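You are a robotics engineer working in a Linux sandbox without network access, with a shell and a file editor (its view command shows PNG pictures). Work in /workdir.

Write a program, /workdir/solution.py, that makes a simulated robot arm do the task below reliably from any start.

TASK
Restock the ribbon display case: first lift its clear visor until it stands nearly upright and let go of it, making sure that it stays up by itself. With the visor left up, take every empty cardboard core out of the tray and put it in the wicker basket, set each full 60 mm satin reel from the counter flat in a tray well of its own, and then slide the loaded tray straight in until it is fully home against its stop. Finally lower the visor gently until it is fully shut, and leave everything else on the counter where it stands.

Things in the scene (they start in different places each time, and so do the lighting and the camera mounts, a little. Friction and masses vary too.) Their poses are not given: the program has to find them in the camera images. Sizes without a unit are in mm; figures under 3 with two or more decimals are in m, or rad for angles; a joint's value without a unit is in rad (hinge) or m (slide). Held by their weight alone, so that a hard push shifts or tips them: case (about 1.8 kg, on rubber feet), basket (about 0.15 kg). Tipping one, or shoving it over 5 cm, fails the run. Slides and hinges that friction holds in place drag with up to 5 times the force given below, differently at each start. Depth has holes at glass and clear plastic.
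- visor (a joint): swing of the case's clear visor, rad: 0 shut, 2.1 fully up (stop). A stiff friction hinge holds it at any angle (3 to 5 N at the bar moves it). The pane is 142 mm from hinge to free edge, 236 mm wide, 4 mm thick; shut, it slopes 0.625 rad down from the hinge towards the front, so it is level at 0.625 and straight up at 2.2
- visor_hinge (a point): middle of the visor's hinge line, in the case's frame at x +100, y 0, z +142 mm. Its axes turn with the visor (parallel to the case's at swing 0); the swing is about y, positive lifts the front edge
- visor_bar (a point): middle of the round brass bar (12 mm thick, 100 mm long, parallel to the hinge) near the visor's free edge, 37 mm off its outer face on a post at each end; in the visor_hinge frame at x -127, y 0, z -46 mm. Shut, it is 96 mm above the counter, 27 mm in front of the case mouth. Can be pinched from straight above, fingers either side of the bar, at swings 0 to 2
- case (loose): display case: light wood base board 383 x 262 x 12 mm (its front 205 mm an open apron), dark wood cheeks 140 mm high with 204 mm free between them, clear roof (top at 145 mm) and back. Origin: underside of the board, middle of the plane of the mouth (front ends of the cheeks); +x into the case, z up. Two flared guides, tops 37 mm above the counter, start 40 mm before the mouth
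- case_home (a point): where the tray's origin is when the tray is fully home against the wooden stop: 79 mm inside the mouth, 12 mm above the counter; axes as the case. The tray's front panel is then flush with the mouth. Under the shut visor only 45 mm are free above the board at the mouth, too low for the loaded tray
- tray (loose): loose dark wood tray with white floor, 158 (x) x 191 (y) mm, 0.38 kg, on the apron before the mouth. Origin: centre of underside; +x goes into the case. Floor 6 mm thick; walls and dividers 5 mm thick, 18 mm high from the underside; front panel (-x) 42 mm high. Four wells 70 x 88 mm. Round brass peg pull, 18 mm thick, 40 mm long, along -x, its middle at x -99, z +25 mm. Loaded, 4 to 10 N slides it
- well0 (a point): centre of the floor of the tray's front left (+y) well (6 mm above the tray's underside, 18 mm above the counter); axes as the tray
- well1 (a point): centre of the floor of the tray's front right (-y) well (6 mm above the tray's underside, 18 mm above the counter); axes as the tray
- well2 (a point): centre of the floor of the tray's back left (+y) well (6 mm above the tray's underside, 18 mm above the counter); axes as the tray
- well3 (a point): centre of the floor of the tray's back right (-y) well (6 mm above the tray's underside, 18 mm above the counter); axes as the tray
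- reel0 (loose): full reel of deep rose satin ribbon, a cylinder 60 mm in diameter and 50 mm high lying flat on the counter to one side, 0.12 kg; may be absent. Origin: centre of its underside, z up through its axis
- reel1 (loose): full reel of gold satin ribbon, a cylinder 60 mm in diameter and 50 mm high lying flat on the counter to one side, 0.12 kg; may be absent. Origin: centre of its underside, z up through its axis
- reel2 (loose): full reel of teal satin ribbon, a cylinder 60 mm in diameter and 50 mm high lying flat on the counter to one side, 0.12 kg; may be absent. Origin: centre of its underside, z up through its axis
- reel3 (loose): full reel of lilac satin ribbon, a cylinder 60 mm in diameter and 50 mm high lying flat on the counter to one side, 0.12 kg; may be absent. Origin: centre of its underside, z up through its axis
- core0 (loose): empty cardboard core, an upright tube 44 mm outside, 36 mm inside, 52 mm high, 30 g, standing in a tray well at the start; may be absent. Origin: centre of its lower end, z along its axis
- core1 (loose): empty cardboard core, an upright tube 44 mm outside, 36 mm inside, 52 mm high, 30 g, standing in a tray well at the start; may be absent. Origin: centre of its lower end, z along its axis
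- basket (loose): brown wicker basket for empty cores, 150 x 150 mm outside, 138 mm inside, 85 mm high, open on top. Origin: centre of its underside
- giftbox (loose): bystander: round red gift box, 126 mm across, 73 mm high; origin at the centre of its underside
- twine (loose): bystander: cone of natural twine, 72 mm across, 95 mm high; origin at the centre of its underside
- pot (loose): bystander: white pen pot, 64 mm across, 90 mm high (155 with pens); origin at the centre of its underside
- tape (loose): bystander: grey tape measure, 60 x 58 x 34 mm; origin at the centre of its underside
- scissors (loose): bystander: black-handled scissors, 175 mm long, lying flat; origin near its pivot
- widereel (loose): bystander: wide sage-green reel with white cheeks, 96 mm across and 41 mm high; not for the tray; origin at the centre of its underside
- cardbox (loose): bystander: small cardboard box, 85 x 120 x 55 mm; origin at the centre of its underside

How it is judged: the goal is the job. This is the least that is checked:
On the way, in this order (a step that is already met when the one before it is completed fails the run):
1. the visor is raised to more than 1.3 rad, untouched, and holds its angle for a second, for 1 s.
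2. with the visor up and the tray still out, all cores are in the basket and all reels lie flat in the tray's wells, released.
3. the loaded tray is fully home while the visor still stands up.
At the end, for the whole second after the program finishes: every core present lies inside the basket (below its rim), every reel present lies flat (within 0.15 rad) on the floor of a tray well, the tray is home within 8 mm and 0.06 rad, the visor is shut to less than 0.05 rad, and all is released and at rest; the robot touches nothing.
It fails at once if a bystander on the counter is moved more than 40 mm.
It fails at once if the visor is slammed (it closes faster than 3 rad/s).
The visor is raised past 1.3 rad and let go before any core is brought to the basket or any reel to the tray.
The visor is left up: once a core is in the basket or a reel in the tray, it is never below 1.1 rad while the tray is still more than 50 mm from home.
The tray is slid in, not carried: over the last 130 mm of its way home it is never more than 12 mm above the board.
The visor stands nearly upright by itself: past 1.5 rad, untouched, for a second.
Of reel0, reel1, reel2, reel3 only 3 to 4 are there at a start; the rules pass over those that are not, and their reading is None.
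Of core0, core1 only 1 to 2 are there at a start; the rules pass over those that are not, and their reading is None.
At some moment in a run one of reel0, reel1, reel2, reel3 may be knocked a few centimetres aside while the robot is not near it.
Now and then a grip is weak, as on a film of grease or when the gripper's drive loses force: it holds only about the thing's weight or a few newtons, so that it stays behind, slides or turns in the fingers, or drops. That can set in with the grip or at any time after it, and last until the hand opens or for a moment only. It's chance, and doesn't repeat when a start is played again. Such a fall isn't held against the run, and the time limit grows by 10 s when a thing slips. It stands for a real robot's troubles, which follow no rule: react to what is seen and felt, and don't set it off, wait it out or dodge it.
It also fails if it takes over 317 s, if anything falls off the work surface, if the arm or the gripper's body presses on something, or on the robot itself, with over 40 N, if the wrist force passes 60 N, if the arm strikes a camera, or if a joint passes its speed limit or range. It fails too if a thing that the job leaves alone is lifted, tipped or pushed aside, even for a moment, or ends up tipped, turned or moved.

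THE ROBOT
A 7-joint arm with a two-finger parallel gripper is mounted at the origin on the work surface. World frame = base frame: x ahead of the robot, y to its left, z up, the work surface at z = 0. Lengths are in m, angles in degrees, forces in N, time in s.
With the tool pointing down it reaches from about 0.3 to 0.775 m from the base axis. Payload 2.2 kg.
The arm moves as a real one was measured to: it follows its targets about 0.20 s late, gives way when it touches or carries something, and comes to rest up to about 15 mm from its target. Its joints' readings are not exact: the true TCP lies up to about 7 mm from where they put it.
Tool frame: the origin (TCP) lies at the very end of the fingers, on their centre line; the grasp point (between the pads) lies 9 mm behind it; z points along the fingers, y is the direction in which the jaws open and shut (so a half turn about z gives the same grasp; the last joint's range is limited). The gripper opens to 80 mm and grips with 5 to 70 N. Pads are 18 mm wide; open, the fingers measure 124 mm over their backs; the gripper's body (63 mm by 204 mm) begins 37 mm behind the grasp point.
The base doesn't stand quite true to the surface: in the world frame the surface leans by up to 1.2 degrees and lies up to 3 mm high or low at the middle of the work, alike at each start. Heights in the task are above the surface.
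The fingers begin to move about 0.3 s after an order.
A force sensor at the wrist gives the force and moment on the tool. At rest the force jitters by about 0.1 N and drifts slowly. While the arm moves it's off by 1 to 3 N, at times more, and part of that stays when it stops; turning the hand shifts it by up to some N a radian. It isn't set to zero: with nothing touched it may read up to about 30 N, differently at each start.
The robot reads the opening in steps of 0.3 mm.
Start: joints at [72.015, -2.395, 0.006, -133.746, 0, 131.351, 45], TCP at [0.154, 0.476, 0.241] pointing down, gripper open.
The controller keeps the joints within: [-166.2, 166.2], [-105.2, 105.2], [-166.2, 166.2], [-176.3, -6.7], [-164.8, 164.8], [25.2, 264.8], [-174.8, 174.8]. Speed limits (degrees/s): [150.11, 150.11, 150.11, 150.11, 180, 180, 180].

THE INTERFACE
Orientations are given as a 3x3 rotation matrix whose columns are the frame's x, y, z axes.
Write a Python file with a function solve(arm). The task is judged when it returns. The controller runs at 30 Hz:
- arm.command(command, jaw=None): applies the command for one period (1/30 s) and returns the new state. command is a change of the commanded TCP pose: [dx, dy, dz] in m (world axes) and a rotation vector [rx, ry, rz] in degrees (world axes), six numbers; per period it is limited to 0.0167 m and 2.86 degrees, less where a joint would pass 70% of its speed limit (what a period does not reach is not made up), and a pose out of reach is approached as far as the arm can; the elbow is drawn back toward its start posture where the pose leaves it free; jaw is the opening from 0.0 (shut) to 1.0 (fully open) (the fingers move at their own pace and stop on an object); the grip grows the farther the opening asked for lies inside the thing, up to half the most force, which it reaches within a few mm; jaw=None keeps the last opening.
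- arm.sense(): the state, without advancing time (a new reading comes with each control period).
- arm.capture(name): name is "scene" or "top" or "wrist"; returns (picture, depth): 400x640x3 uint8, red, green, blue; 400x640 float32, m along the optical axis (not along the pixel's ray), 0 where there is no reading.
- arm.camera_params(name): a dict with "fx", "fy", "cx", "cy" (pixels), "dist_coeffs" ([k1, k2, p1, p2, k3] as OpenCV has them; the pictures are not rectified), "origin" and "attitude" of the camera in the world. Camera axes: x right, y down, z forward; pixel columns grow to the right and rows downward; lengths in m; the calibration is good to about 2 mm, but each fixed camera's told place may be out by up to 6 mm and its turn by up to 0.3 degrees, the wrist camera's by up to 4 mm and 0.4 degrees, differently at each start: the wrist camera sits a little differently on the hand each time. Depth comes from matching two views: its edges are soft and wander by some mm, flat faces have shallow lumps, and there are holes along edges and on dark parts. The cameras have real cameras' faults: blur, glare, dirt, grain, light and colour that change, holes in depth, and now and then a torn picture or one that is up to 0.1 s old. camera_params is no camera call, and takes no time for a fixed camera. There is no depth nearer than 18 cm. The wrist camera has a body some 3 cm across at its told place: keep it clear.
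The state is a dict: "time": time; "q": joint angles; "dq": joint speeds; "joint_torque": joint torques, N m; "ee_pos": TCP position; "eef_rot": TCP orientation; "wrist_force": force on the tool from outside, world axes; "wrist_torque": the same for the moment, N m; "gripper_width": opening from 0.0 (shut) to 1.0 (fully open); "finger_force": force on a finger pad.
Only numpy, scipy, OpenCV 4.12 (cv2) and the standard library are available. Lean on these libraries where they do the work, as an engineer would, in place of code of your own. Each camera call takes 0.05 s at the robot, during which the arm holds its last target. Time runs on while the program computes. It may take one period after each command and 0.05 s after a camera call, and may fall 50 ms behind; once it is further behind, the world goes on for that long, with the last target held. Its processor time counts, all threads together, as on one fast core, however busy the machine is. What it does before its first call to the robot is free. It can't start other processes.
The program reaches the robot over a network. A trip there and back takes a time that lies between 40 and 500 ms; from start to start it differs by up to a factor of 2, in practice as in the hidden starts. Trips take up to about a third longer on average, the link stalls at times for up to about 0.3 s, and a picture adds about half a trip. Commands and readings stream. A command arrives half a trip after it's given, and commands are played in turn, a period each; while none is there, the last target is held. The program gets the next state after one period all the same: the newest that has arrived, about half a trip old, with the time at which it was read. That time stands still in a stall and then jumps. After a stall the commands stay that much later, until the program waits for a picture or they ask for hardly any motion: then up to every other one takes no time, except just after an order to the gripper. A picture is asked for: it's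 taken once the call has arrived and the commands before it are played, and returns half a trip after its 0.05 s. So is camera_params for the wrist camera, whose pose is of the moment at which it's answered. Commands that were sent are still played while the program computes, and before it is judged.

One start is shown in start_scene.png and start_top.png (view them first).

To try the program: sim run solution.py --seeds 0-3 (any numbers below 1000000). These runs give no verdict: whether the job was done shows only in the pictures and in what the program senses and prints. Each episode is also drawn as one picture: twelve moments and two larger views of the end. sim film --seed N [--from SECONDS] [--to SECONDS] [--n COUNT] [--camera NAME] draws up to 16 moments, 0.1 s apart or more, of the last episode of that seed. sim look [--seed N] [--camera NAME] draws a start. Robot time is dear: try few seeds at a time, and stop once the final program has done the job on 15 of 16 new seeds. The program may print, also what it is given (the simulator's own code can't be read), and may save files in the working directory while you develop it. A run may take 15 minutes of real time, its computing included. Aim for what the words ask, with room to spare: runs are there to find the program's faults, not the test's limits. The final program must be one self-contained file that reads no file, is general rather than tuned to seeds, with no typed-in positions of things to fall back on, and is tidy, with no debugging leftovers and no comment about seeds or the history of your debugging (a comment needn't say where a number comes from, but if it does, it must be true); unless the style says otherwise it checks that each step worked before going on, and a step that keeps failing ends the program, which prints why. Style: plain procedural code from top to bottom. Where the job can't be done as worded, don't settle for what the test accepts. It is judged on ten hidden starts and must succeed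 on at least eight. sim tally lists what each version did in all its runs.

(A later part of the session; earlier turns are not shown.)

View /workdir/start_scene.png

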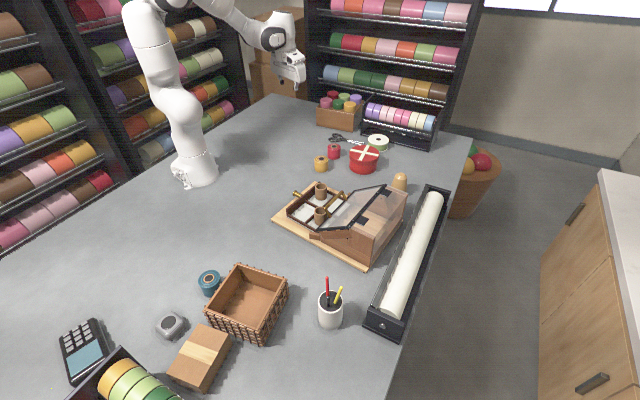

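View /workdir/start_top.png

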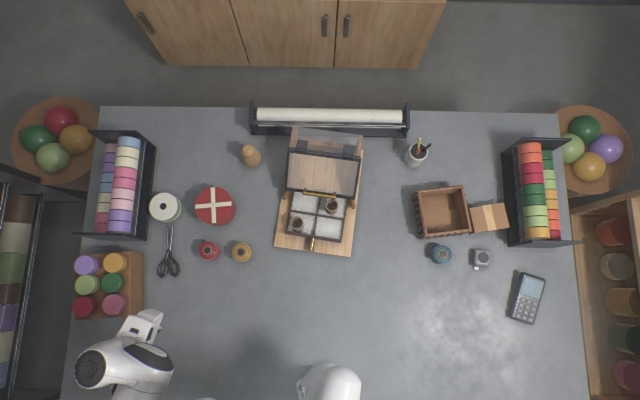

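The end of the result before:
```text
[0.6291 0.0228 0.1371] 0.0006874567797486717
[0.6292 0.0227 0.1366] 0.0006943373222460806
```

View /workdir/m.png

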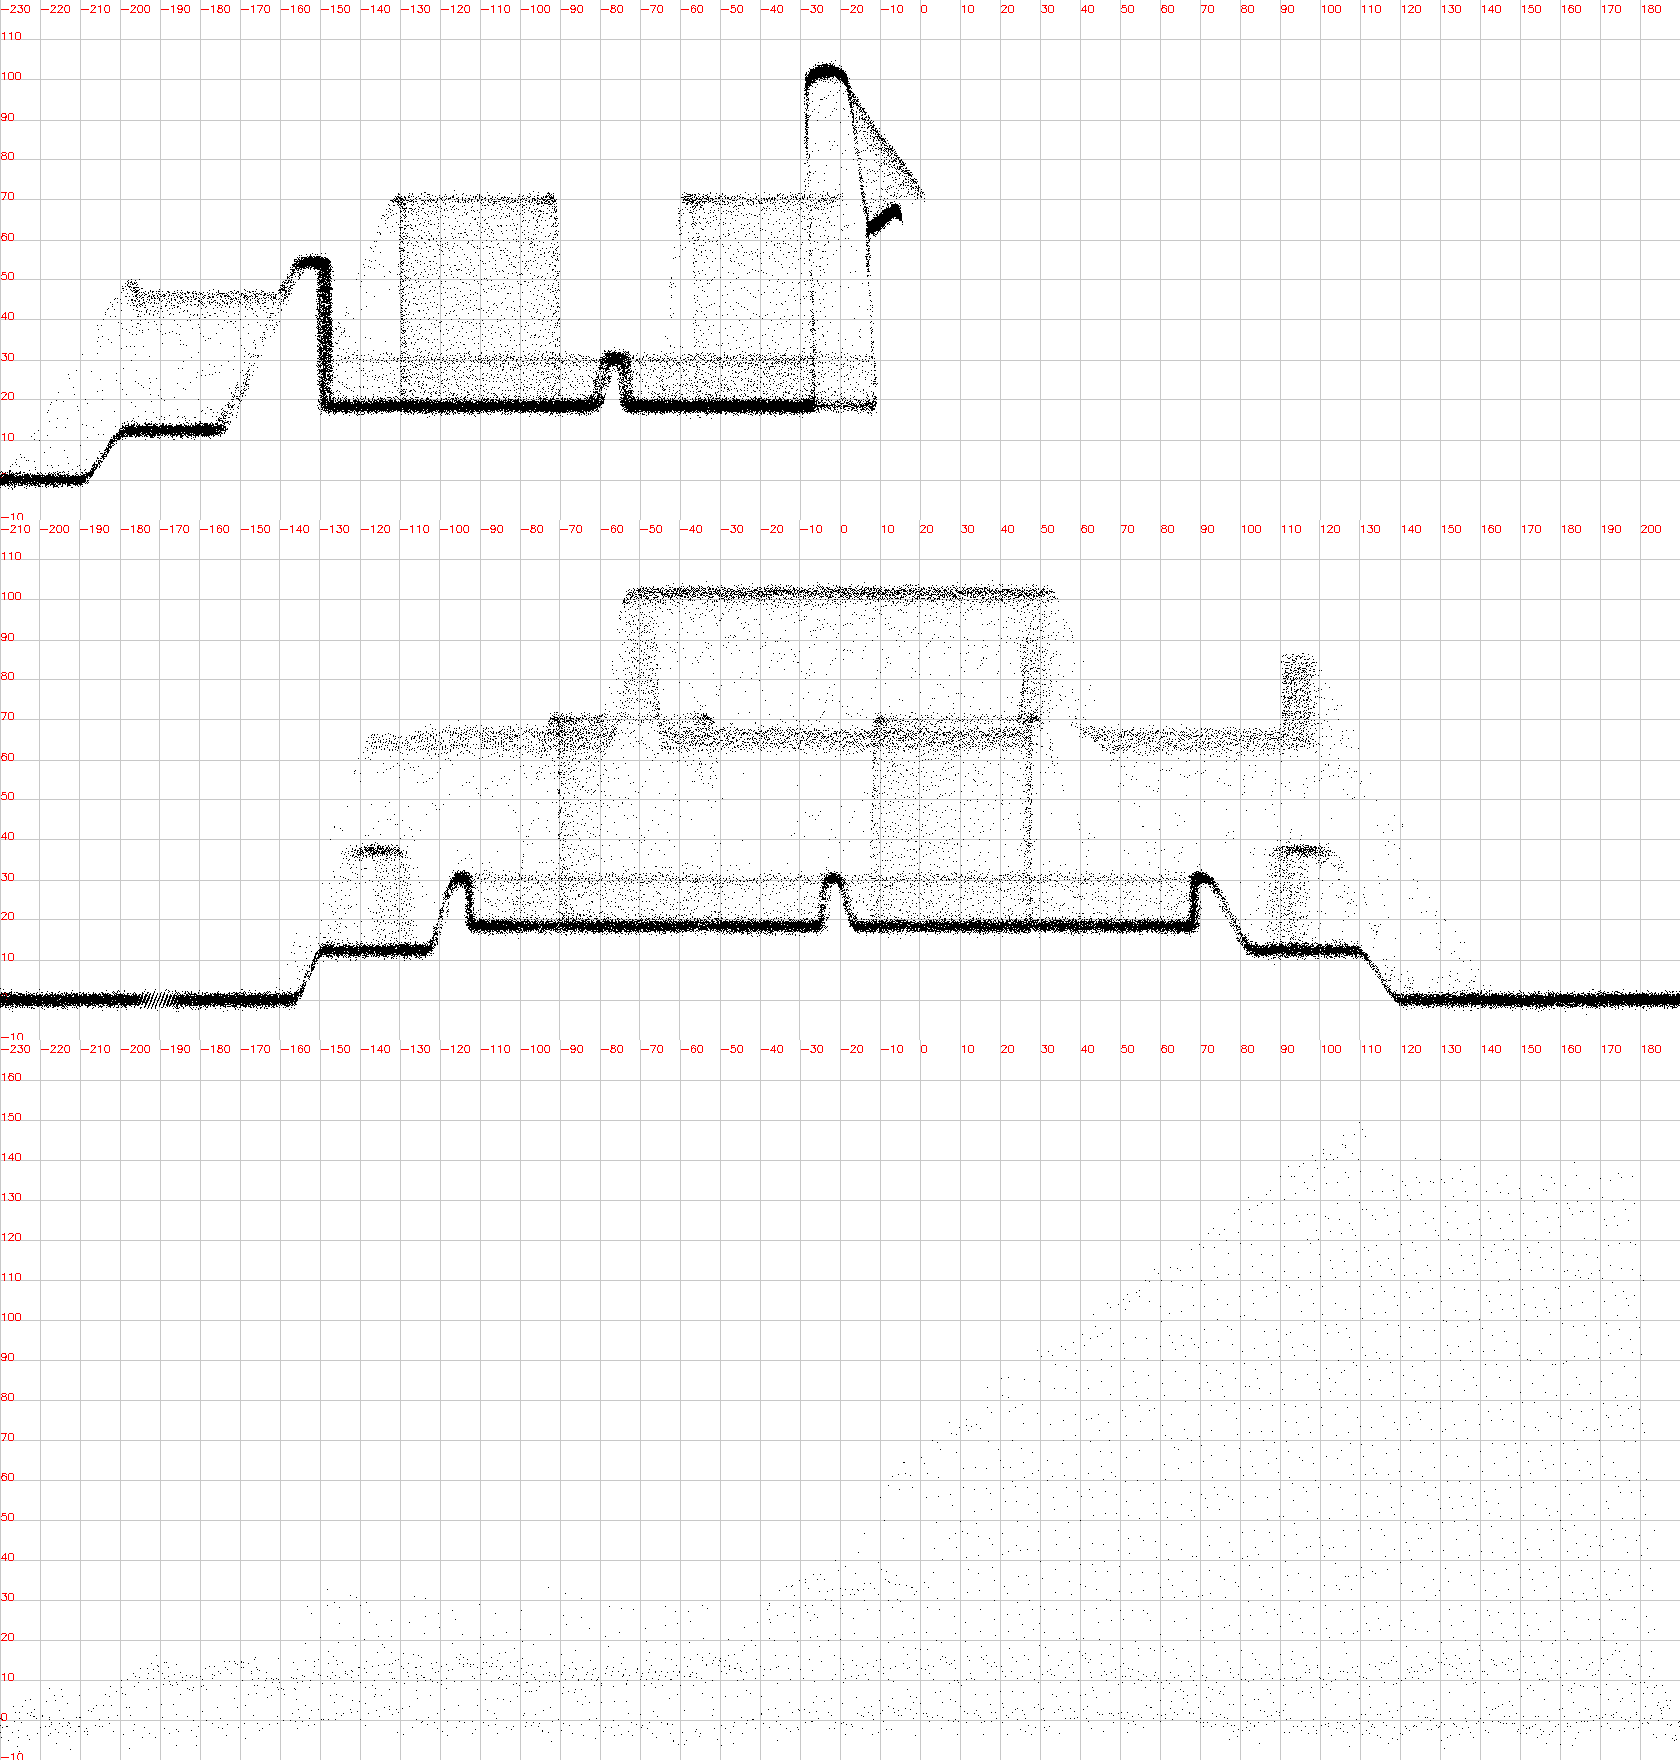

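```bash
cd /workdir; cat > solution.py <<'E'
"""Restock the ribbon display case.

The top camera finds things roughly; the wrist camera measures each one just before it is
touched. All seeing is done on depth, which does not depend on the light.

Positions are in the counter frame: the base frame, levelled so that the counter is z = 0.
A hand pose is (x, y, z, yaw, pitch, roll) of the TCP, with the fingers straight down at
zero pitch and roll. A place on the counter is (x, y, yaw). Units are m, rad, N and s.
`g` holds what the program knows about the robot and the scene.
"""
from types import SimpleNamespace

import cv2
import numpy as np
from scipy import ndimage
from scipy.optimize import least_squares
from scipy.spatial import cKDTree
from scipy.spatial.transform import Rotation

# Robot
DT = 1 / 30
FULL_OPENING = 0.080
PAD_SETBACK = 0.009                         # grasp point behind the TCP
TIP_MARK = np.array([0.0079, 0.0, -0.0035])  # middle of the fingertips' outlines, tool frame
TIP_SPAN = 0.0945                           # distance between those outlines, hand open
TURN_SPEED = 1.1
CRASH_FORCE = 22.0

# Case, visor and tray. Rectangles are (x0, x1, y0, y1), boxes add (z0, z1) above the counter.
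BOARD = (-0.205, 0.178, -0.131, 0.131)
BOARD_TOP, WELL_FLOOR, WALL_TOP, PANEL_TOP = 0.012, 0.018, 0.030, 0.054
TRAY = (-0.079, 0.079, -0.0955, 0.0955)
PANEL = (-0.079, -0.071, -0.0955, 0.0955)
PEG = (-0.119, -0.079, -0.009, 0.009)
PEG_GRIP = np.array([-0.101, 0.0, 0.037])
WELLS = np.array([(0.039, 0.0465), (0.039, -0.0465), (-0.036, 0.0465), (-0.036, -0.0465)])
WELL_HALF = np.array([0.035, 0.044])
HOME_X = 0.079
HINGE = np.array([0.100, 0.0, 0.142])
BAR_ARM = np.hypot(0.127, 0.046)            # hinge to bar
BAR_DROOP = np.arctan2(0.046, 0.127)        # of that line below the level, visor shut
BAR_RADIUS = 0.006
PANE_SLOPE, PANE_LENGTH, PANE_HALF_WIDTH = 0.625, 0.142, 0.118
BASKET_RIM = 0.085

REEL = SimpleNamespace(name="reel", radius=0.030, bore=0.0, height=0.050)
CORE = SimpleNamespace(name="core", radius=0.022, bore=0.018, height=0.052)

# Way of working
VISOR_UP = 1.95
WORK_PITCH = np.radians(-12)                # leans the wrist camera away from visor and basket
PEG_PITCH = np.radians(-25)                 # keeps the hand's body out of the case mouth
BAR_ROLL = np.radians(-10)                  # brings the raised bar well within reach
LOOK_HEIGHT = 0.21
CARRY_HEIGHT = 0.125
TRIES = 5

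# Height maps
CELL = 0.004
MAP_CORNER = np.array([0.10, -0.70])
MAP_SHAPE = (200, 350)


class StepFailed(Exception):
    """A step could not be done; the message says why."""


# ---------------------------------------------------------------- geometry

def wrap(angle):
    return (angle + np.pi) % (2 * np.pi) - np.pi


def yaw_matrix(yaw):
    c, s = np.cos(yaw), np.sin(yaw)
    return np.array([[c, -s, 0], [s, c, 0], [0, 0, 1]])


def to_local(place, points):
    return (points - np.array([place[0], place[1], 0])) @ yaw_matrix(place[2])


def to_counter(place, points):
    return np.asarray(points) @ yaw_matrix(place[2]).T + [place[0], place[1], 0]


def hand_matrix(angles):
    return Rotation.from_euler("ZYX", angles).as_matrix() @ np.diag([1.0, -1.0, -1.0])


def pose_at_pads(point, angles):
    """The hand pose that puts the grasp point on `point`."""
    return np.r_[point + PAD_SETBACK * hand_matrix(angles)[:, 2], angles]


def backed_off(pose, distance):
    return np.r_[pose[:3] - distance * hand_matrix(pose[3:])[:, 2], pose[3:]]


def excess_distance(excess):
    """Signed distance from a convex shape, given the overshoot past each pair of faces."""
    return np.linalg.norm(np.maximum(excess, 0), axis=-1) + np.minimum(excess.max(axis=-1), 0)


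def box_distance(points, box):
    """Signed distance from a rectangle (seen from above) or from a box."""
    low, high = np.array(box[0::2]), np.array(box[1::2])
    points = points[..., :len(low)]
    return excess_distance(np.maximum(low - points, points - high))


def cylinder_distance(points, kind, centre, axis):
    along = (points - centre) @ axis
    out = np.linalg.norm(points - centre - along[:, None] * axis, axis=1)
    radial = np.maximum(out - kind.radius, kind.bore - out) if kind.bore else out - kind.radius
    return excess_distance(np.c_[radial, np.abs(along) - kind.height / 2])


def bar_point(angle):
    """Middle of the visor's bar in the case frame."""
    rise = angle - BAR_DROOP
    return HINGE + BAR_ARM * np.array([-np.cos(rise), 0, np.sin(rise)])


def swing_of(points):
    """Visor angle at which the bar would be in line with these case-frame points."""
    return np.arctan2(points[..., 2] - HINGE[2], HINGE[0] - points[..., 0]) + BAR_DROOP


def thin(array, count):
    return array[::max(1, len(array) // count)]


# ---------------------------------------------------------------- moving

def tcp(g):
    return g.level @ g.state["ee_pos"] - [0, 0, g.counter_z]


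def force(g):
    return g.level @ g.state["wrist_force"]


def opening(g):
    return g.state["gripper_width"] * FULL_OPENING


def tick(g):
    """Command one period towards g.pose, with the trim that makes up for the arm's give."""
    shift = g.pose[:3] + g.trim - g.sent_position
    shift *= min(1, 0.016 / max(np.linalg.norm(shift), 1e-9))
    turn = Rotation.from_matrix(hand_matrix(g.pose[3:]) @ g.sent_rotation.T).as_rotvec()
    turn *= min(1, 0.048 / max(np.linalg.norm(turn), 1e-9))
    g.sent_position = g.sent_position + shift
    g.sent_rotation = Rotation.from_rotvec(turn).as_matrix() @ g.sent_rotation
    command = np.r_[g.level.T @ shift, np.degrees(g.level.T @ turn)]
    g.state = g.arm.command(command, g.jaw / FULL_OPENING)


def pause(g, seconds):
    for _ in range(round(seconds / DT)):
        tick(g)


def resting_force(g):
    readings = []
    for _ in range(4):
        tick(g)
        readings.append(force(g))
    return np.mean(readings, axis=0)


def relax(g):
    """Take the target back to where the hand is, so that it stops pushing."""
    g.pose[:3] = tcp(g)


def glide(g, waypoints, speed, stop=None):
    """Move smoothly through hand poses. Returns False if `stop()` cut the move short."""
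    path = [g.pose]
    for goal in waypoints:
        change = goal - path[-1]
        seconds = max(np.linalg.norm(change[:3]) / speed, np.linalg.norm(change[3:]) / TURN_SPEED)
        path.extend(np.linspace(path[-1], goal, int(seconds / DT) + 2)[1:])
    window = np.hanning(7 + 2 * int(speed * 20))
    padded = np.pad(path, ((len(window) // 2,) * 2, (0, 0)), mode="edge")
    before = force(g)
    for pose in ndimage.convolve1d(padded, window / window.sum(), axis=0, mode="nearest"):
        g.pose = pose
        tick(g)
        if stop and stop():
            return False
        if np.linalg.norm(force(g) - before) > CRASH_FORCE:
            relax(g)
            pause(g, 0.3)
            raise StepFailed(f"the hand ran into something at {np.round(tcp(g), 3)}")
    return True


def wait_still(g):
    recent = [tcp(g)]
    while len(recent) < 9 or (np.ptp(recent[-5:], axis=0).max() > 0.0005 and len(recent) < 45):
        tick(g)
        recent.append(tcp(g))


def settle(g, tolerance=0.001):
    """Trim the target until the hand rests on g.pose. For use when nothing is touched."""
    wait_still(g)
    before, good = force(g), 0
    for _ in range(60):
        error = g.pose[:3] - tcp(g)
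        good = good + 1 if np.linalg.norm(error) < tolerance else 0
        if good >= 3 or np.linalg.norm(force(g) - before) > 6:
            return
        g.trim = np.clip(g.trim + 0.06 * error, -0.025, 0.025)
        tick(g)


def feel_towards(g, goal, speed, limit):
    """Move to `goal` unless a force over `limit` resists first. Returns True on contact."""
    direction = goal[:3] - g.pose[:3]
    direction /= np.linalg.norm(direction)
    before = resting_force(g)

    def resisted():
        return (before - force(g)) @ direction > limit

    if glide(g, [goal], speed, resisted) and glide(g, [goal], speed, resisted):
        return False
    g.pose[:3] -= direction * ((g.pose[:3] - tcp(g)) @ direction)
    return True


def route(g, goal, height):
    """Waypoints to above `goal` at `height` that cross from side to side clear of the visor."""
    lane = min(g.pose[0], goal[0], g.case[0] - 0.10)
    start_height = min(height, max(g.pose[2], CARRY_HEIGHT))
    return [np.r_[g.pose[:2], max(g.pose[2], start_height), g.pose[3:]],
            np.r_[lane, g.pose[1], max(g.pose[2], height), g.pose[3:]],
            np.r_[lane, goal[1], height, goal[3:]],
            np.r_[goal[:2], height, goal[3:]]]


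def set_jaw(g, width):
    """Order an opening and wait until the fingers have stopped."""
    g.jaw = min(width, FULL_OPENING)
    recent = []
    while len(recent) < 21 or (np.ptp(recent[-6:]) > 0.0004 and len(recent) < 75):
        tick(g)
        recent.append(opening(g))


# ---------------------------------------------------------------- cameras

def intrinsics(params):
    matrix = np.array([[params["fx"], 0, params["cx"]], [0, params["fy"], params["cy"]], [0, 0, 1]])
    return matrix, np.array(params["dist_coeffs"], float)


def rays_through(params, pixels):
    flat = cv2.undistortPoints(np.array(pixels, float).reshape(-1, 1, 2), *intrinsics(params))[:, 0]
    return np.c_[flat, np.ones(len(flat))]


def pixel_rays(params):
    return rays_through(params, np.stack(np.meshgrid(np.arange(640), np.arange(400)), axis=-1))


def fit_counter(points, slack):
    """Fit the counter's plane. Returns the rotation that levels it and a point on it."""
    points = thin(points, 6000)
    design = np.c_[points[:, :2], np.ones(len(points))]
    plane = np.array([0, 0, np.median(points[np.abs(points[:, 2]) < 0.025, 2])])
    for band in slack * np.array([5, 3, 2, 1.5, 1, 1]):
        near = np.abs(points[:, 2] - design @ plane) < band
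        plane = np.linalg.lstsq(design[near], points[near, 2], rcond=None)[0]
    level = Rotation.align_vectors([[0, 0, 1]], [[-plane[0], -plane[1], 1]])[0].as_matrix()
    return level, points[near].mean(axis=0)


def cells_of(points):
    return np.floor((points[..., :2] - MAP_CORNER) / CELL).astype(int)


def cell_centres():
    index = np.stack(np.indices(MAP_SHAPE), axis=-1)
    return np.dstack([MAP_CORNER + (index + 0.5) * CELL, np.zeros(MAP_SHAPE)])


def on_map(points):
    cells = cells_of(points)
    return points[((cells >= 0) & (cells < MAP_SHAPE)).all(axis=1) & (points[:, 2] > -0.03)]


def height_map(points):
    """Greatest height in each cell; small holes are filled and large ones are -1."""
    points = on_map(points)
    heights = np.full(MAP_SHAPE, -1.0)
    np.maximum.at(heights, tuple(cells_of(points).T), points[:, 2])
    return np.where(heights > -1, heights, ndimage.grey_closing(heights, size=3))


def top_cloud(g):
    """World points from three pictures of the top camera."""
    params = g.arm.camera_params("top")
    depths = np.sort([g.arm.capture("top")[1].ravel() for _ in range(3)], axis=0)
    depth = np.where(depths[1] > 0, depths[1], depths[2])
    points = (g.top_rays * depth[:, None])[depth > 0]
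    return on_map(points @ np.array(params["attitude"]).T + params["origin"])


def top_map(g, cloud):
    return height_map(cloud @ g.level.T - [0, 0, g.top_counter_z])


def fingertip_pixels(depth):
    """The open fingers are too near for depth and show as two holes; find their tips."""
    holes = cv2.morphologyEx((depth == 0).astype(np.uint8), cv2.MORPH_OPEN, np.ones((7, 7)))
    _, labels, stats, _ = cv2.connectedComponentsWithStats(holes)
    tips = []
    for label, (_, top, _, rows, area) in enumerate(stats):
        if label and top + rows == len(depth) and area > 3000:
            finger = labels == label
            columns = np.flatnonzero(finger[top + 6])[8:-8]
            if len(columns):
                row = finger[:, columns].argmax(axis=0).mean() - 0.5
                tips.append((np.nonzero(finger[round(row) + 3:round(row) + 15])[1].mean(), row))
    return tips


def calibrate_wrist_camera(g):
    """Find the wrist camera's pose on the hand, correcting its told place by the fingertips."""
    params = g.arm.camera_params("wrist")
    g.state = g.arm.sense()
    hand = np.array(g.state["eef_rot"])
    attitude = hand.T @ params["attitude"]
    told = hand.T @ (params["origin"] - g.state["ee_pos"])
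    places = []
    for _ in range(2 * TRIES):
        tips = fingertip_pixels(g.arm.capture("wrist")[1])
        if len(tips) == 2:
            rays = rays_through(params, tips) @ attitude.T
            rays /= rays[:, 2:]
            place = TIP_MARK - rays.mean(axis=0) * TIP_SPAN / abs(rays[0, 1] - rays[1, 1])
            if np.linalg.norm(place - told) < 0.009:
                places.append(place)
        if len(places) == 3:
            g.eye = np.median(places, axis=0)
            g.wrist_rays = pixel_rays(params) @ attitude.T
            g.wrist_focal = params["fx"]
            return
    raise StepFailed("the wrist camera does not see the fingertips")


def look(g):
    """Take a wrist picture at rest and level it against the counter that shows in it.

    Returns all its points, those of them that are not smeared across an edge, and the eye.
    """
    wait_still(g)
    depth = g.arm.capture("wrist")[1]
    g.state = g.arm.sense()
    hand = g.level @ g.state["eef_rot"]
    seen = depth.ravel() > 0
    kernel = np.ones((3, 3))
    step = cv2.dilate(depth, kernel) - cv2.erode(np.where(depth > 0, depth, np.float32(9)), kernel)
    crisp = (step < 9 * depth / g.wrist_focal).ravel()[seen]
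    position = tcp(g)
    offsets = (g.wrist_rays[seen] * depth.ravel()[seen, None] + g.eye) @ hand.T
    sample = thin(offsets, 20000) + position
    bare = sample[box_distance(to_local(g.case, sample), BOARD) > 0.015]
    if np.sum(np.abs(bare[:, 2]) < 0.025) < 300:
        raise StepFailed("the wrist camera does not see the counter")
    level, on_counter = fit_counter(bare, 0.002)
    g.counter_z += position[2] + (level @ (on_counter - position))[2]
    points = offsets @ level.T + tcp(g)
    return SimpleNamespace(points=points, crisp=points[crisp], eye=tcp(g) + level @ hand @ g.eye)


# ---------------------------------------------------------------- finding things

def pattern_scores(heights, pattern, reach, yaw):
    """How well a pattern of (region, lowest, highest) fits when centred on each cell, 0 to 1."""
    steps = np.arange(-round(reach / CELL), round(reach / CELL) + 1) * CELL
    grid = np.stack(np.meshgrid(steps, steps, [0.0], indexing="ij"), axis=-1)[:, :, 0]
    scores = []
    for region, low, high in pattern(grid @ yaw_matrix(yaw)):
        fits = ((heights > low) & (heights < high)).astype(np.float32)
        scores.append(cv2.filter2D(fits, -1, region / region.sum(), borderType=cv2.BORDER_CONSTANT))
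    return np.mean(scores, axis=0)


def find_pattern(heights, pattern, reach, yaws, name):
    scores = np.array([pattern_scores(heights, pattern, reach, yaw) for yaw in yaws])
    turn, row, column = np.unravel_index(scores.argmax(), scores.shape)
    if scores.max() < 0.6:
        raise StepFailed(f"the {name} cannot be found")
    return np.r_[cell_centres()[row, column, :2], yaws[turn]]


def case_pattern(p):
    edge, apron = box_distance(p, BOARD), p[..., 0] < -0.05
    return [(apron & (edge > 0.004) & (edge < 0.02), -0.02, 0.007),
            (apron & (edge < -0.004) & (edge > -0.02), 0.007, 0.02),
            (box_distance(p, (0.096, 0.104, -0.11, 0.11)) < 0, 0.125, 0.165)]


def tray_pattern(p):
    return [(box_distance(p, PANEL) < 0, 0.048, 0.060),
            (box_distance(p, PEG) < 0, 0.036, 0.052),
            ((box_distance(p, TRAY) < 0.012) & (np.abs(p[..., 1]) > 0.1) & (p[..., 0] < -0.02), -2, 0.04)]


def basket_pattern(p):
    out = np.abs(p[..., :2]).max(axis=-1)
    return [((out > 0.068) & (out < 0.076), 0.06, 0.10), (out < 0.05, -0.01, 0.025)]


def reel_pattern(p):
    out = np.linalg.norm(p, axis=-1)
    return [(out < 0.025, 0.043, 0.059), ((out > 0.036) & (out < 0.044), -2, 0.025)]


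def find_reels(heights):
    scores = pattern_scores(heights, reel_pattern, 0.044, 0)
    labels, count = ndimage.label(scores > 0.8)
    peaks = ndimage.maximum_position(scores, labels, range(1, count + 1))
    return [cell_centres()[peak][:2] for peak in peaks]


def outline(view, low, high, top):
    """Points at mid-height on the steps up to `top`, each with its sight line's point at `top`.

    On a wall that faces the camera the first of the pair lies on the outline. Behind an
    edge, where depth is smeared along the sight line, the second does.
    """
    points = view.points[(view.points[:, 2] > low) & (view.points[:, 2] < high)]
    share = (top - view.eye[2]) / (points[:, 2:] - view.eye[2])
    return np.stack([points, view.eye + share * (points - view.eye)], axis=1)


def fit_outlines(place, parts):
    """Refine a place so that outlines meet their shapes; parts are (pairs, distance function).

    Returns the place and the number of points that agree with it.
    """
    def gaps(place, parts):
        return np.concatenate([distance(to_local(place, pairs)).min(axis=1) for pairs, distance in parts])

    for band in (0.010, 0.003):
        near = [(thin(part[0][np.abs(gaps(place, [part])) < band], 700), part[1]) for part in parts]
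        if sum(len(pairs) for pairs, _ in near) < 20:
            return place, 0
        fit = least_squares(gaps, place, args=(near,), loss="cauchy", f_scale=band / 4,
                            x_scale=[1, 1, 10], max_nfev=15)
        place = fit.x
    return place, np.sum(np.abs(fit.fun) < 0.0015)


def well_distance(p):
    """Signed distance from the nearest well's opening, in the tray frame."""
    return excess_distance(np.abs(p[..., None, :2] - WELLS) - WELL_HALF).min(axis=-1)


def measure_case(g, view):
    edge = outline(view, 0.004, 0.008, BOARD_TOP)
    edge = edge[to_local(g.case, edge[:, 0])[:, 0] < -0.05]
    place, support = fit_outlines(g.case, [(edge, lambda p: box_distance(p, BOARD))])
    if support < 100:
        raise StepFailed("the case's board cannot be measured")
    g.case = place


def measure_tray(g, view):
    yaws = g.case[2] + np.radians(np.arange(-8, 9, 2))
    rough = find_pattern(height_map(view.crisp), tray_pattern, 0.13, yaws, "tray")
    walls = outline(view, 0.022, 0.026, WALL_TOP)
    walls = walls[to_local(rough, walls[:, 0])[:, 0] > PANEL[1] + 0.008]
    panel = outline(view, 0.034, 0.046, PANEL_TOP)
    panel = panel[np.abs(to_local(rough, panel[:, 0])[:, 1]) > 0.018]
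    place, support = fit_outlines(rough, [
        (walls, lambda p: np.maximum(-well_distance(p), box_distance(p, TRAY))),
        (panel, lambda p: box_distance(p, PANEL))])
    if support < 100:
        raise StepFailed("the tray cannot be measured")
    g.tray = place


def measure_bar(g, view):
    """Returns the visor's angle and the middle of its bar in the case frame."""
    points = to_local(g.case, view.crisp)
    arm = np.linalg.norm((points - HINGE)[:, ::2], axis=1)
    points = points[(np.abs(points[:, 1]) < 0.038) & (np.abs(arm - BAR_ARM) < 0.012) & (points[:, 2] > 0.08)]
    if len(points) < 100:
        raise StepFailed("the visor's bar cannot be seen")
    swings = swing_of(points)
    points = points[np.abs(swings - np.percentile(swings, 90)) < 0.11][:, ::2]
    fit = least_squares(lambda centre: np.linalg.norm(points - centre, axis=1) - BAR_RADIUS,
                        np.median(points, axis=0) - [0, BAR_RADIUS], loss="soft_l1", f_scale=0.001)
    bar = np.array([fit.x[0], 0, fit.x[1]])
    return swing_of(bar), bar


def is_loose(g, points, margin):
    """Which points belong to neither the counter, the case, the tray nor a bystander."""
    cells = np.clip(cells_of(points), 0, np.array(MAP_SHAPE) - 1)
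    loose = (points[:, 2] > g.fixed[tuple(cells.T)] + 0.02) & (points[:, 2] < 0.13)
    in_case, in_tray = to_local(g.case, points), to_local(g.tray, points)
    loose &= box_distance(in_case, (*BOARD, 0, WALL_TOP)) > margin
    loose &= box_distance(in_case, (0.09, *BOARD[1:])) > margin
    in_case[:, 1] = np.abs(in_case[:, 1])
    loose &= box_distance(in_case, (-0.015, 0.1, 0.102, 0.122)) > margin
    loose &= box_distance(in_case, (-0.045, 0, 0.1, 0.128, 0, 0.037)) > margin
    loose &= box_distance(in_tray, (*PANEL, 0, PANEL_TOP)) > margin
    return loose & (box_distance(in_tray, (*PEG, 0, 0.049)) > margin)


def fit_cylinder(points, kind, centre, axis):
    """Fit a reel or core from a first guess. Its score is the points it explains, discounted
    by the share of its upper side on which nothing is seen."""
    across = np.linalg.svd(axis[None])[2][1:]

    def unpack(x):
        tilted = axis + x[3:] @ across
        return x[:3], tilted / np.linalg.norm(tilted)

    x = np.r_[centre, 0, 0]
    for scale in (0.005, 0.0015):
        x = least_squares(lambda x: cylinder_distance(thin(points, 250), kind, *unpack(x)), x, loss="cauchy",
                          f_scale=scale, x_scale=[1, 1, 1, 30, 30], max_nfev=12).x
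    centre, axis = unpack(x)
    axis = axis if axis[2] >= 0 else -axis
    turns = np.linspace(0, 2 * np.pi, 24, endpoint=False)
    ring = np.c_[np.cos(turns), np.sin(turns)] @ np.linalg.svd(axis[None])[2][1:]
    skin = [kind.radius * ring[ring[:, 2] > 0.5] + share * kind.height * axis for share in (-0.4, 0, 0.4)]
    if axis[2] > 0.5:
        radii = np.linspace(max(kind.bore, 0.010) + 0.002, kind.radius - 0.002, 3)
        skin += [radius * ring + axis * kind.height / 2 for radius in radii]
    cover = np.mean(cKDTree(points).query(centre + np.vstack(skin))[0] < 0.0035)
    explained = np.sum(np.abs(cylinder_distance(points, kind, centre, axis)) < 0.002)
    return SimpleNamespace(kind=kind, centre=centre, axis=axis, cover=cover,
                           share=explained / len(points), score=explained * cover ** 2)


def identify(points):
    """The reel or core, standing or fallen, that best explains a clump of points, or None."""
    top = np.percentile(points[:, 2], 95)
    middle = points[points[:, 2] > top - 0.012, :2].mean(axis=0)
    fits = [fit_cylinder(points, kind, np.r_[middle, top - kind.height / 2], np.array([0, 0, 1.0]))
            for kind in (REEL, CORE)]
    if not any(fit.cover > 0.9 and fit.share > 0.8 for fit in fits):
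        fits += [fit_cylinder(points, kind, np.r_[middle, top - kind.radius], np.array([np.cos(a), np.sin(a), 0]))
                 for kind in (REEL, CORE) for a in np.radians([0, 45, 90, 135])]
    best = max(fits, key=lambda fit: fit.score)
    return best if best.cover > 0.7 and best.share > 0.4 else None


def is_upright(thing):
    return thing.axis[2] > np.cos(0.11)


def centre_on_outline(view, thing):
    """Sharpen an upright thing's position on the outline of its side."""
    top = thing.centre[2] + thing.kind.height / 2
    pairs = outline(view, top - 0.032, top - 0.012, top)
    pairs = pairs[np.linalg.norm(pairs[:, 0, :2] - thing.centre[:2], axis=1) < 0.06]
    fit = least_squares(lambda xy: np.linalg.norm(pairs[..., :2] - xy, axis=-1).min(axis=1) - thing.kind.radius,
                        thing.centre[:2], loss="cauchy", f_scale=0.001)
    if np.linalg.norm(fit.x - thing.centre[:2]) < 0.003:
        thing.centre[:2] = fit.x


def find_things(g, view, spot, reach):
    """The reels and cores that a wrist view shows within `reach` of `spot`, nearest first."""
    points = view.crisp[(view.crisp[:, 2] > 0.02) & (np.linalg.norm(view.crisp[:, :2] - spot, axis=1) < reach)]
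    points = points[is_loose(g, points, 0.004)]
    points = points[np.unique(np.round(points / 0.002) @ [1e8, 1e4, 1], return_index=True)[1]]
    things = []
    for _ in range(8):
        if len(points) < 60:
            break
        tree = cKDTree(points[:, :2])
        seeds = thin(points, 300)[:, :2]
        seed = seeds[tree.query_ball_point(seeds, 0.032, return_length=True).argmax()]
        clump = np.linalg.norm(points[:, :2] - seed, axis=1) < 0.045
        if clump.sum() < 60:
            break
        thing = identify(points[clump])
        if thing:
            if is_upright(thing) and thing.kind is REEL:
                centre_on_outline(view, thing)
            things.append(thing)
            clump = cylinder_distance(points, thing.kind, thing.centre, thing.axis) < 0.005
        points = points[~clump]
    return sorted(things, key=lambda thing: np.linalg.norm(thing.centre[:2] - spot))


def survey_counter(g):
    """Level the frame and find the case, the basket and the reels. Returns the reels' spots."""
    cloud = top_cloud(g)
    g.level, on_counter = fit_counter(cloud, 0.003)
    g.counter_z = g.top_counter_z = (g.level @ on_counter)[2]
    g.heights = top_map(g, cloud)
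    g.case = find_pattern(g.heights, case_pattern, 0.28, np.radians(np.arange(-39, 40, 3)), "case")
    g.basket = find_pattern(g.heights, basket_pattern, 0.11, np.radians(np.arange(-45, 45, 5)), "basket")
    spots = find_reels(g.heights)
    if not 3 <= len(spots) <= 4:
        raise StepFailed(f"{len(spots)} reels are seen on the counter, not 3 or 4")
    cells = cell_centres()
    movable = box_distance(to_local(g.case, cells), BOARD) < 0.015
    for spot in spots:
        movable |= np.linalg.norm(cells[..., :2] - spot, axis=-1) < 0.045
    g.fixed = ndimage.grey_dilation(np.where(movable, 0, np.maximum(g.heights, 0)), size=5)
    return sorted(spots, key=lambda spot: np.linalg.norm(spot - g.case[:2]))


def search_counter(g):
    """Park the arm and return the spots, off the tray, where the top camera sees a loose thing."""
    glide(g, route(g, g.park, g.park[2]), 0.3)
    wait_still(g)
    g.heights = top_map(g, top_cloud(g))
    cells = cell_centres()
    cells[..., 2] = g.heights
    loose = is_loose(g, cells.reshape(-1, 3), 0.008).reshape(MAP_SHAPE)
    loose &= box_distance(to_local(g.tray, cells), TRAY) > 0
    labels, count = ndimage.label(ndimage.binary_closing(loose))
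    blobs = [cells[labels == label, :2] for label in range(1, count + 1)]
    spots = [blob.mean(axis=0) for blob in sorted(blobs, key=len, reverse=True) if len(blob) >= 20]
    return [spot for spot in spots if 0.28 < np.linalg.norm(spot) < 0.78]


def look_down_at(g, point, yaw):
    g.jaw = FULL_OPENING
    pose = np.r_[to_counter(np.r_[point[:2], yaw], [-0.035, 0, LOOK_HEIGHT]), yaw, WORK_PITCH, 0]
    glide(g, route(g, pose, LOOK_HEIGHT), 0.3)
    return look(g)


def look_at_case(g):
    """Measure the case and the tray from above the apron."""
    for tries_left in reversed(range(3)):
        view = look_down_at(g, to_counter(g.case, [-0.08, 0, 0]), g.case[2])
        try:
            measure_case(g, view)
            measure_tray(g, view)
            return view
        except StepFailed:
            if not tries_left:
                raise


# ---------------------------------------------------------------- the visor

def bar_pose(g, bar):
    return pose_at_pads(to_counter(g.case, bar), [g.case[2] + np.pi / 2, 0, BAR_ROLL])


def hover_over_bar(g, angle):
    """Bring the wrist camera over the bar, coming from above the visor if the hand is elsewhere."""
    hover = backed_off(bar_pose(g, bar_point(angle)), 0.125)
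    g.jaw = 0.028
    glide(g, [np.r_[g.pose[:2], hover[2], hover[3:]], hover], 0.25)


def swing_bar(g, bar, goal, unloaded):
    """Lead the gripped bar round the hinge to `goal`, or until a stop or a lost grip ends it."""
    angle = swing_of(bar)
    sense = np.sign(goal - angle)
    offset = bar - bar_point(angle)
    give, drags = 0.0, []
    for count in range(round(12 / DT)):
        pads = tcp(g) - PAD_SETBACK * hand_matrix(g.pose[3:])[:, 2]
        actual = swing_of(to_local(g.case, pads))
        outward = (bar_point(actual) - HINGE) / BAR_ARM
        load = (force(g) - unloaded) @ yaw_matrix(g.case[2])
        drag = -sense * load @ np.cross([0, 1, 0], outward)
        left = sense * (goal - actual)
        if left > 0.2:
            drags.append(drag)
        usual = np.median(drags[-30:]) if len(drags) > 20 else 10
        if left < 0.01 or opening(g) < BAR_RADIUS or drag > 32 or (left < 0.12 and drag > usual + 6):
            break
        radial = load @ outward
        give = np.clip(give + 0.0015 * DT * (radial - np.clip(radial, -2, 2)), -0.012, 0.012)
        angle += sense * DT * min(0.5, 0.03 * (count + 1), 0.06 + 1.2 * left)
        g.pose = bar_pose(g, bar_point(angle) + offset + give * outward)
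        tick(g)
    relax(g)
    pause(g, 0.3)
    relax(g)
    return swing_of(to_local(g.case, tcp(g) - PAD_SETBACK * hand_matrix(g.pose[3:])[:, 2]))


def move_visor(g, angle, goal, is_done):
    """Swing the visor from about `angle` to `goal` and let go, until the camera agrees."""
    hover_over_bar(g, angle)
    for tries_left in reversed(range(TRIES + 1)):
        angle, bar = measure_bar(g, look(g))
        print(f"visor at {angle:.3f} rad")
        if is_done(angle):
            return angle
        if not tries_left:
            raise StepFailed(f"the visor stays at {angle:.2f} rad")
        grip = bar_pose(g, bar)
        glide(g, [backed_off(grip, 0.10), backed_off(grip, 0.025)], 0.15)
        settle(g)
        if not feel_towards(g, grip, 0.04, 8):
            settle(g)
            unloaded = resting_force(g)
            set_jaw(g, 0)
            if abs(opening(g) - 2 * BAR_RADIUS) < 0.005:
                swing_bar(g, bar, goal, unloaded)
            set_jaw(g, 0.028)
        glide(g, [backed_off(g.pose, 0.125)], 0.12)


def raise_visor(g):
    angle = move_visor(g, 0, VISOR_UP, lambda angle: angle > VISOR_UP - 0.08)
    pause(g, 1.0)
    g.visor = measure_bar(g, look(g))[0]
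    if g.visor < angle - 0.04:
        raise StepFailed("the visor does not stay up by itself")


def shut_visor(g):
    move_visor(g, g.visor, -0.04, lambda angle: angle < 0.025)


# ---------------------------------------------------------------- cores and reels

def visor_points(g):
    """Points on the pane, which depth does not show."""
    rise = g.visor - PANE_SLOPE
    return to_counter(g.case, [HINGE + [-out * np.cos(rise), y, out * np.sin(rise)]
                               for out in np.linspace(0, PANE_LENGTH, 12)
                               for y in np.linspace(-PANE_HALF_WIDTH, PANE_HALF_WIDTH, 20)])


def hand_clearance(g, pose, width, obstacles):
    """Least gap between the obstacles and the hand, on its way down to `pose`."""
    points = (obstacles - pose[:3]) @ hand_matrix(pose[3:])
    camera = np.linalg.norm(points - np.c_[np.tile(g.eye[:2], (len(points), 1)),
                                           np.clip(points[:, 2], -0.16, g.eye[2])], axis=1) - 0.022
    points[:, 1] = np.abs(points[:, 1])
    parts = [(-0.010, 0.010, width / 2, width / 2 + 0.015, -0.3, 0),
             (-0.012, 0.012, width / 2, width / 2 + 0.022, -0.3, -0.022),
             (-0.032, 0.032, -0.102, 0.102, -0.3, -0.046)]
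    return min(camera.min(), *(box_distance(points, part).min() for part in parts))


def plan_grasp(g, view, thing):
    """Choose the hand pose with room to spare from which the thing is easiest to set upright.

    Returns the pose and the pitch at which the hand will then hold the thing upright.
    """
    near = view.crisp[(view.crisp[:, 2] > 0.008) & (np.linalg.norm(view.crisp - thing.centre, axis=1) < 0.16)]
    near = near[cylinder_distance(near, thing.kind, thing.centre, thing.axis) > 0.005]
    near = near[np.unique(np.round(near / 0.005) @ [1e8, 1e4, 1], return_index=True)[1]]
    obstacles = np.vstack([near, visor_points(g)])
    bearing = np.arctan2(thing.centre[1], thing.centre[0])
    if is_upright(thing):
        yaws = g.tray[2] + np.radians(np.arange(-90, 91, 15))
        options = [(yaw, pitch, 0) for yaw in yaws for pitch in (WORK_PITCH, np.radians(-22))]
    else:
        heading, tilt = np.arctan2(thing.axis[1], thing.axis[0]), np.arccos(thing.axis[2])
        options = [(bearing + wrap(heading + half_turn + skew - bearing), pitch, lean)
                   for half_turn, sign in ((0, 1), (np.pi, -1))
                   for lean in (sign * tilt, sign * (tilt - np.pi))
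                   for skew in np.radians([-12, 0, 12]) for pitch in np.radians(np.arange(-36, 25, 12))]
    ranked = []
    for yaw, pitch, lean in options:
        level_pitch = pitch - lean
        if not -2.0 < yaw - bearing < 2.6 or (thing.kind is REEL and not -0.6 < level_pitch < 1.4):
            continue
        effort = 0.002 * abs(yaw - g.tray[2])
        effort += 0.006 * abs((level_pitch if thing.kind is REEL else pitch) - WORK_PITCH)
        for rise in (0, 0.005):
            point = thing.centre + 0.009 * thing.axis[2] * thing.axis + [0, 0, rise]
            ranked.append((effort + 0.4 * rise, pose_at_pads(point, [yaw, pitch, 0]), level_pitch))
    best = None
    for effort, pose, level_pitch in sorted(ranked, key=lambda option: option[0]):
        if best and best[0] > 0.009 - effort:
            break
        gap = hand_clearance(g, pose, 2 * thing.kind.radius + 0.014, obstacles)
        merit = min(gap, 0.009) - effort + 3 * min(gap - 0.003, 0)
        if not best or merit > best[0]:
            best = merit, gap, pose, level_pitch
    if not best or best[1] < -0.004:
        raise StepFailed(f"there is no room to grip the {thing.kind.name} at {np.round(thing.centre, 3)}")
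    return best[2:]


def is_held(g, thing):
    return opening(g) > 2 * thing.kind.radius - 0.008


def let_go(g, thing):
    set_jaw(g, 2 * thing.kind.radius + 0.012)
    glide(g, [backed_off(g.pose, 0.04)], 0.1)


def pick_up(g, view, thing):
    """Grip a thing and note how it hangs in the hand. Returns False if the grip missed."""
    grip, thing.level_pitch = plan_grasp(g, view, thing)
    g.jaw = 2 * thing.kind.radius + 0.014
    glide(g, [backed_off(grip, 0.09), backed_off(grip, 0.04)], 0.2)
    settle(g)
    if not feel_towards(g, grip, 0.05, 7):
        settle(g)
        thing.hang = (thing.centre - tcp(g)) @ hand_matrix(grip[3:]) * [1, 0, 1]
        set_jaw(g, 0)
        if abs(opening(g) - 2 * thing.kind.radius) < 0.006:
            return True
    let_go(g, thing)
    return False


def put_down(g, thing, centre, yaw, pitch, press):
    """Carry the held thing until its centre is at `centre`, or `press` lower if nothing stops
    it, and let go. Returns False if it was lost on the way."""
    angles = [yaw, pitch, 0]
    goal = np.r_[centre - hand_matrix(angles) @ thing.hang, angles]
    above = goal + [0, 0, 0.045, 0, 0, 0]

    def lost():
        return not is_held(g, thing)

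    if not (glide(g, [np.r_[g.pose[:2], CARRY_HEIGHT, g.pose[3:]]], 0.12, lost)
            and glide(g, route(g, goal, CARRY_HEIGHT) + [above], 0.2, lost)):
        relax(g)
        return False
    settle(g)
    if not feel_towards(g, goal + [0, 0, 0.02, 0, 0, 0], 0.035, 5):
        settle(g)
        feel_towards(g, goal - [0, 0, press, 0, 0, 0], 0.022, 4)
    arrived = not lost()
    let_go(g, thing)
    return arrived


def well_under(g, thing):
    """Index of the well in which a reel lies flat, or None."""
    local = to_local(g.tray, thing.centre)
    if thing.kind is REEL and is_upright(thing) and abs(local[2] - WELL_FLOOR - REEL.height / 2) < 0.004:
        for index, well in enumerate(WELLS):
            if np.all(np.abs(local[:2] - well) < WELL_HALF - REEL.radius + 0.004):
                return index
    return None


def is_binned(g, thing):
    top = thing.centre[2] + thing.axis[2] * thing.kind.height / 2 + np.hypot(*thing.axis[:2]) * thing.kind.radius
    return thing.kind is CORE and np.abs(to_local(g.basket, thing.centre)[:2]).max() < 0.069 and top < BASKET_RIM


def seat_reel(g, reel, taken):
    """Set the held reel in a free well: the back ones first, on the side that it comes from."""
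    side = np.sign(to_local(g.tray, reel.centre)[1])
    free = [well for index, well in enumerate(WELLS) if index not in taken]
    well = max(free, key=lambda well: well @ [2, side])
    centre = to_counter(g.tray, np.r_[well, WELL_FLOOR + REEL.height / 2])
    return put_down(g, reel, centre, g.tray[2], reel.level_pitch, 0.006)


def stand_reel(g, reel):
    """Turn a fallen reel onto its end on the nearest patch of bare counter."""
    cells = cell_centres()
    room = ndimage.distance_transform_edt(g.heights < 0.009) * CELL
    reach = np.linalg.norm(cells, axis=-1)
    merit = 10 * np.minimum(room, 0.12) - np.linalg.norm(cells - reel.centre, axis=-1)
    merit[(reach < 0.36) | (reach > 0.6) | (cells[..., 0] > g.case[0] - 0.15)] = -np.inf
    spot = cells[np.unravel_index(merit.argmax(), MAP_SHAPE)]
    pitch = np.clip(reel.level_pitch, -0.6, 0.7)
    tilt = abs(reel.level_pitch - pitch)
    height = np.cos(tilt) * REEL.height / 2 + np.sin(tilt) * REEL.radius
    return put_down(g, reel, spot + [0, 0, height], np.arctan2(spot[1], spot[0]), pitch, 0.006)


def bin_core(g, core, binned):
    """Lower the held core into the basket, as far as can be from those already in it."""
    spots = to_counter(g.basket, [(x, y, 0.056) for x in (0.032, -0.032) for y in (0, 0.012, -0.012)])
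    spot = max(spots, key=lambda spot: min((np.linalg.norm(spot - other.centre) for other in binned), default=0))
    return put_down(g, core, spot, g.basket[2], WORK_PITCH, 0)


def load_tray(g, spots):
    """Bin the cores and seat the reels. Each round looks at the tray, then moves one thing."""
    reel_count, core_count, binned, searches = len(spots), 0, [], 0
    for _ in range(6 + 2 * TRIES):
        view = look_at_case(g)
        things = find_things(g, view, g.tray[:2], 0.15)
        taken = {well_under(g, thing) for thing in things} - {None}
        loose = [thing for thing in things if well_under(g, thing) is None]
        core_count = max(core_count, sum(thing.kind is CORE for thing in things))
        print(f"{len(taken)} of {reel_count} reels seated, {len(binned)} of {core_count} cores in the basket")
        if not loose and len(taken) >= reel_count and len(binned) >= core_count:
            return
        while not loose:
            if not spots:
                if searches == 2:
                    raise StepFailed("a reel or core is missing and cannot be found")
                searches += 1
                spots = search_counter(g) + [g.basket[:2]]
            spot = spots.pop(0)
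            view = look_down_at(g, spot, np.arctan2(spot[1], spot[0]) / 2)
            loose = [thing for thing in find_things(g, view, spot, 0.11)
                     if not is_binned(g, thing) and well_under(g, thing) is None]
        thing = max(loose, key=lambda thing: thing.centre[2] > 0.06)
        if not pick_up(g, view, thing):
            print(f"the grip on a {thing.kind.name} missed")
            spots.insert(0, thing.centre[:2])
            continue
        direct = thing.kind is CORE or -0.45 < thing.level_pitch < 0.06
        if thing.kind is CORE:
            arrived = bin_core(g, thing, binned)
        else:
            arrived = seat_reel(g, thing, taken) if direct else stand_reel(g, thing)
        if not arrived:
            print(f"a {thing.kind.name} slipped from the fingers")
        if not (arrived and direct):
            spots.insert(0, tcp(g)[:2])
        elif thing.kind is CORE:
            view = look_down_at(g, g.basket, g.basket[2] / 2)
            binned = [other for other in find_things(g, view, g.basket[:2], 0.1) if is_binned(g, other)]
    raise StepFailed("the tray is still not loaded after many tries")


# ---------------------------------------------------------------- the tray

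def push_peg(g):
    """Push the gripped peg along the case's middle line until the stop resists."""
    unloaded = resting_force(g)
    inward = yaw_matrix(g.case[2])[:, 0]
    drags = []

    def peg_pose(tray_x):
        return pose_at_pads(to_counter(g.case, PEG_GRIP + [tray_x, 0, 0]), [g.case[2], PEG_PITCH, 0])

    def blocked(limit):
        drags.append((unloaded - force(g)) @ inward)
        return drags[-1] > limit

    start = to_local(g.case, np.r_[g.tray[:2], 0])[0]
    stages = [x for x in (start + 0.03, HOME_X - 0.012) if start < x <= HOME_X - 0.012]
    if glide(g, [peg_pose(x) for x in stages], 0.05, lambda: blocked(18)):
        limit = np.median(drags[-30:]) + 6 if len(drags) > 30 else 15
        glide(g, [peg_pose(HOME_X + 0.03)], 0.015, lambda: blocked(limit))
    relax(g)
    pause(g, 0.3)


def slide_tray_home(g):
    for tries_left in reversed(range(TRIES + 1)):
        short = HOME_X - to_local(g.case, np.r_[g.tray[:2], 0])[0]
        skew = g.tray[2] - g.case[2]
        print(f"tray {1000 * short:.1f} mm from home, turned {skew:.3f} rad")
        if short < 0.003 and abs(skew) < 0.04:
            return
        if not tries_left:
            raise StepFailed("the tray does not go home")
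        grip = pose_at_pads(to_counter(g.tray, PEG_GRIP), [g.tray[2], PEG_PITCH, 0])
        g.jaw = 0.040
        glide(g, [backed_off(grip, 0.09), backed_off(grip, 0.035)], 0.2)
        settle(g)
        if not feel_towards(g, grip, 0.05, 7):
            settle(g)
            set_jaw(g, 0)
            if opening(g) > 0.012:
                push_peg(g)
            set_jaw(g, 0.040)
        glide(g, [backed_off(g.pose, 0.08)], 0.12)
        look_at_case(g)


# ---------------------------------------------------------------- the job

def start_up(arm):
    """Calibrate and survey without moving. Returns the program's knowledge and the reels' spots."""
    g = SimpleNamespace(arm=arm, jaw=FULL_OPENING, trim=np.zeros(3))
    g.top_rays = pixel_rays(arm.camera_params("top"))
    calibrate_wrist_camera(g)
    spots = survey_counter(g)
    g.sent_position, g.sent_rotation = tcp(g), g.level @ g.state["eef_rot"]
    angles = Rotation.from_matrix(g.sent_rotation @ np.diag([1.0, -1.0, -1.0])).as_euler("ZYX")
    g.park = np.r_[g.sent_position, angles]
    g.pose = g.park.copy()
    return g, spots


def solve(arm):
    try:
        g, spots = start_up(arm)
        look_at_case(g)
        raise_visor(g)
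        load_tray(g, spots)
        slide_tray_home(g)
        shut_visor(g)
        print("done")
    except StepFailed as reason:
        print(f"stopped: {reason}")
E
cat > t1.py <<'E'
import pickle,glob,time,numpy as np,cv2
import solution as S
np.set_printoptions(precision=4,suppress=True,linewidth=150)
class A:
    def __init__(s,D): s.D=D;s.i=0
    def camera_params(s,n): return [h for h in s.D if h['n']==n][0]['cp']
    def sense(s): return s.D[-1]['s']
    def capture(s,n):
        s.i+=1;L=[h for h in s.D if h['n']==n];h=L[s.i%len(L)];return h['im'],h['d']
for f in sorted(glob.glob('data/s_*')):
    t=time.process_time();g,sp=S.start_up(A(pickle.load(open(f,'rb'))));t=time.process_time()-t
    sc=S.pattern_scores(g.heights,S.reel_pattern,.044,0);r=[sc[tuple(S.cells_of(p))] for p in sp]
    for p in sp: sc[np.linalg.norm(S.cell_centres()[...,:2]-p,axis=-1)<.04]=0
    print(round(t,2),g.case,g.basket,np.round(r,2),round(sc.max(),2),round(min(S.box_distance(S.to_local(g.basket,np.r_[p,0]),(-.075,.075,-.075,.075))-.03 for p in sp),3),
     S.pattern_scores(g.heights,S.case_pattern,.28,g.case[2]).max().round(2),S.pattern_scores(g.heights,S.basket_pattern,.11,g.basket[2]).max().round(2))
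E
python3 t1.py
```

```text
1.14 [0.638  0.03   0.0524] [ 0.562  -0.366   0.1745] [0.99 1.   0.98] 0.68 0.032 0.97 0.98
1.09 [0.626  0.042  0.1571] [ 0.558 -0.366  0.   ] [0.99 0.99 1.  ] 0.72 0.031 0.96 1.0
1.08 [ 0.63   -0.018  -0.1571] [ 0.57    0.354  -0.3491] [0.99 0.98 0.98] 0.72 0.026 0.97 0.96
1.1 [ 0.61    0.002  -0.1571] [ 0.57  -0.362  0.   ] [0.99 1.   0.99 0.99] 0.7 0.039 0.97 1.0
1.1 [ 0.622  -0.01   -0.0524] [0.562  0.382  0.2618] [0.99 1.   0.98 0.98] 0.74 0.046 0.96 0.99
1.12 [ 0.638   0.018  -0.1047] [0.586 0.374 0.   ] [0.99 1.   0.99 0.98] 0.7 0.067 0.96 1.0
1.12 [0.646  0.01   0.1047] [0.586  0.354  0.3491] [1.   0.98 0.97] 0.73 0.074 0.98 0.97
1.1 [ 0.618   0.018  -0.1571] [ 0.558  -0.366  -0.3491] [0.99 0.98 0.98 0.97] 0.7 0.02 0.97 0.97
1.13 [ 0.626  -0.014  -0.1571] [0.578  0.37   0.1745] [0.99 0.99 0.99] 0.71 0.041 0.97 0.98
1.11 [0.622 0.038 0.   ] [0.566  0.382  0.2618] [0.98 0.99 0.97] 0.7 0.019 0.97 0.99
1.2 [0.622  0.03   0.1047] [ 0.554  -0.366  -0.0873] [0.98 0.98 0.99] 0.71 0.028 0.96 0.98
1.35 [ 0.614  -0.018   0.1047] [ 0.578   0.358  -0.3491] [0.99 0.99 0.98 0.98] 0.74 0.027 0.96 0.95
1.1 [ 0.614  -0.022   0.0524] [0.582  0.374  0.0873] [0.99 1.   1.  ] 0.72 0.05 0.97 0.94
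1.1 [ 0.638  -0.002   0.1571] [0.562  0.37   0.0873] [1.   1.   1.   0.98] 0.72 0.033 0.97 0.96
1.09 [0.622  0.03   0.1047] [ 0.574 -0.362  0.   ] [1.   0.98 0.99] 0.7 0.051 0.97 0.98
1.14 [ 0.63    0.034  -0.1571] [ 0.578 -0.346  0.   ] [1.   0.98 1.   0.99] 0.71 0.031 0.96 0.98
1.1 [ 0.646   0.026  -0.1047] [ 0.582  -0.362  -0.2618] [0.99 0.99 0.99 0.98] 0.72 0.039 0.96 0.95
1.09 [ 0.642  -0.018  -0.1047] [ 0.558  -0.354   0.1745] [0.96 0.99 0.99] 0.73 0.012 0.97 0.97
1.16 [ 0.634 -0.03   0.   ] [0.554 0.35  0.   ] [1.   0.96 0.98 1.  ] 0.7 0.015 0.97 0.99
1.07 [ 0.634  -0.018  -0.0524] [0.574  0.358  0.0873] [0.98 1.   0.99] 0.73 0.041 0.96 0.96
```

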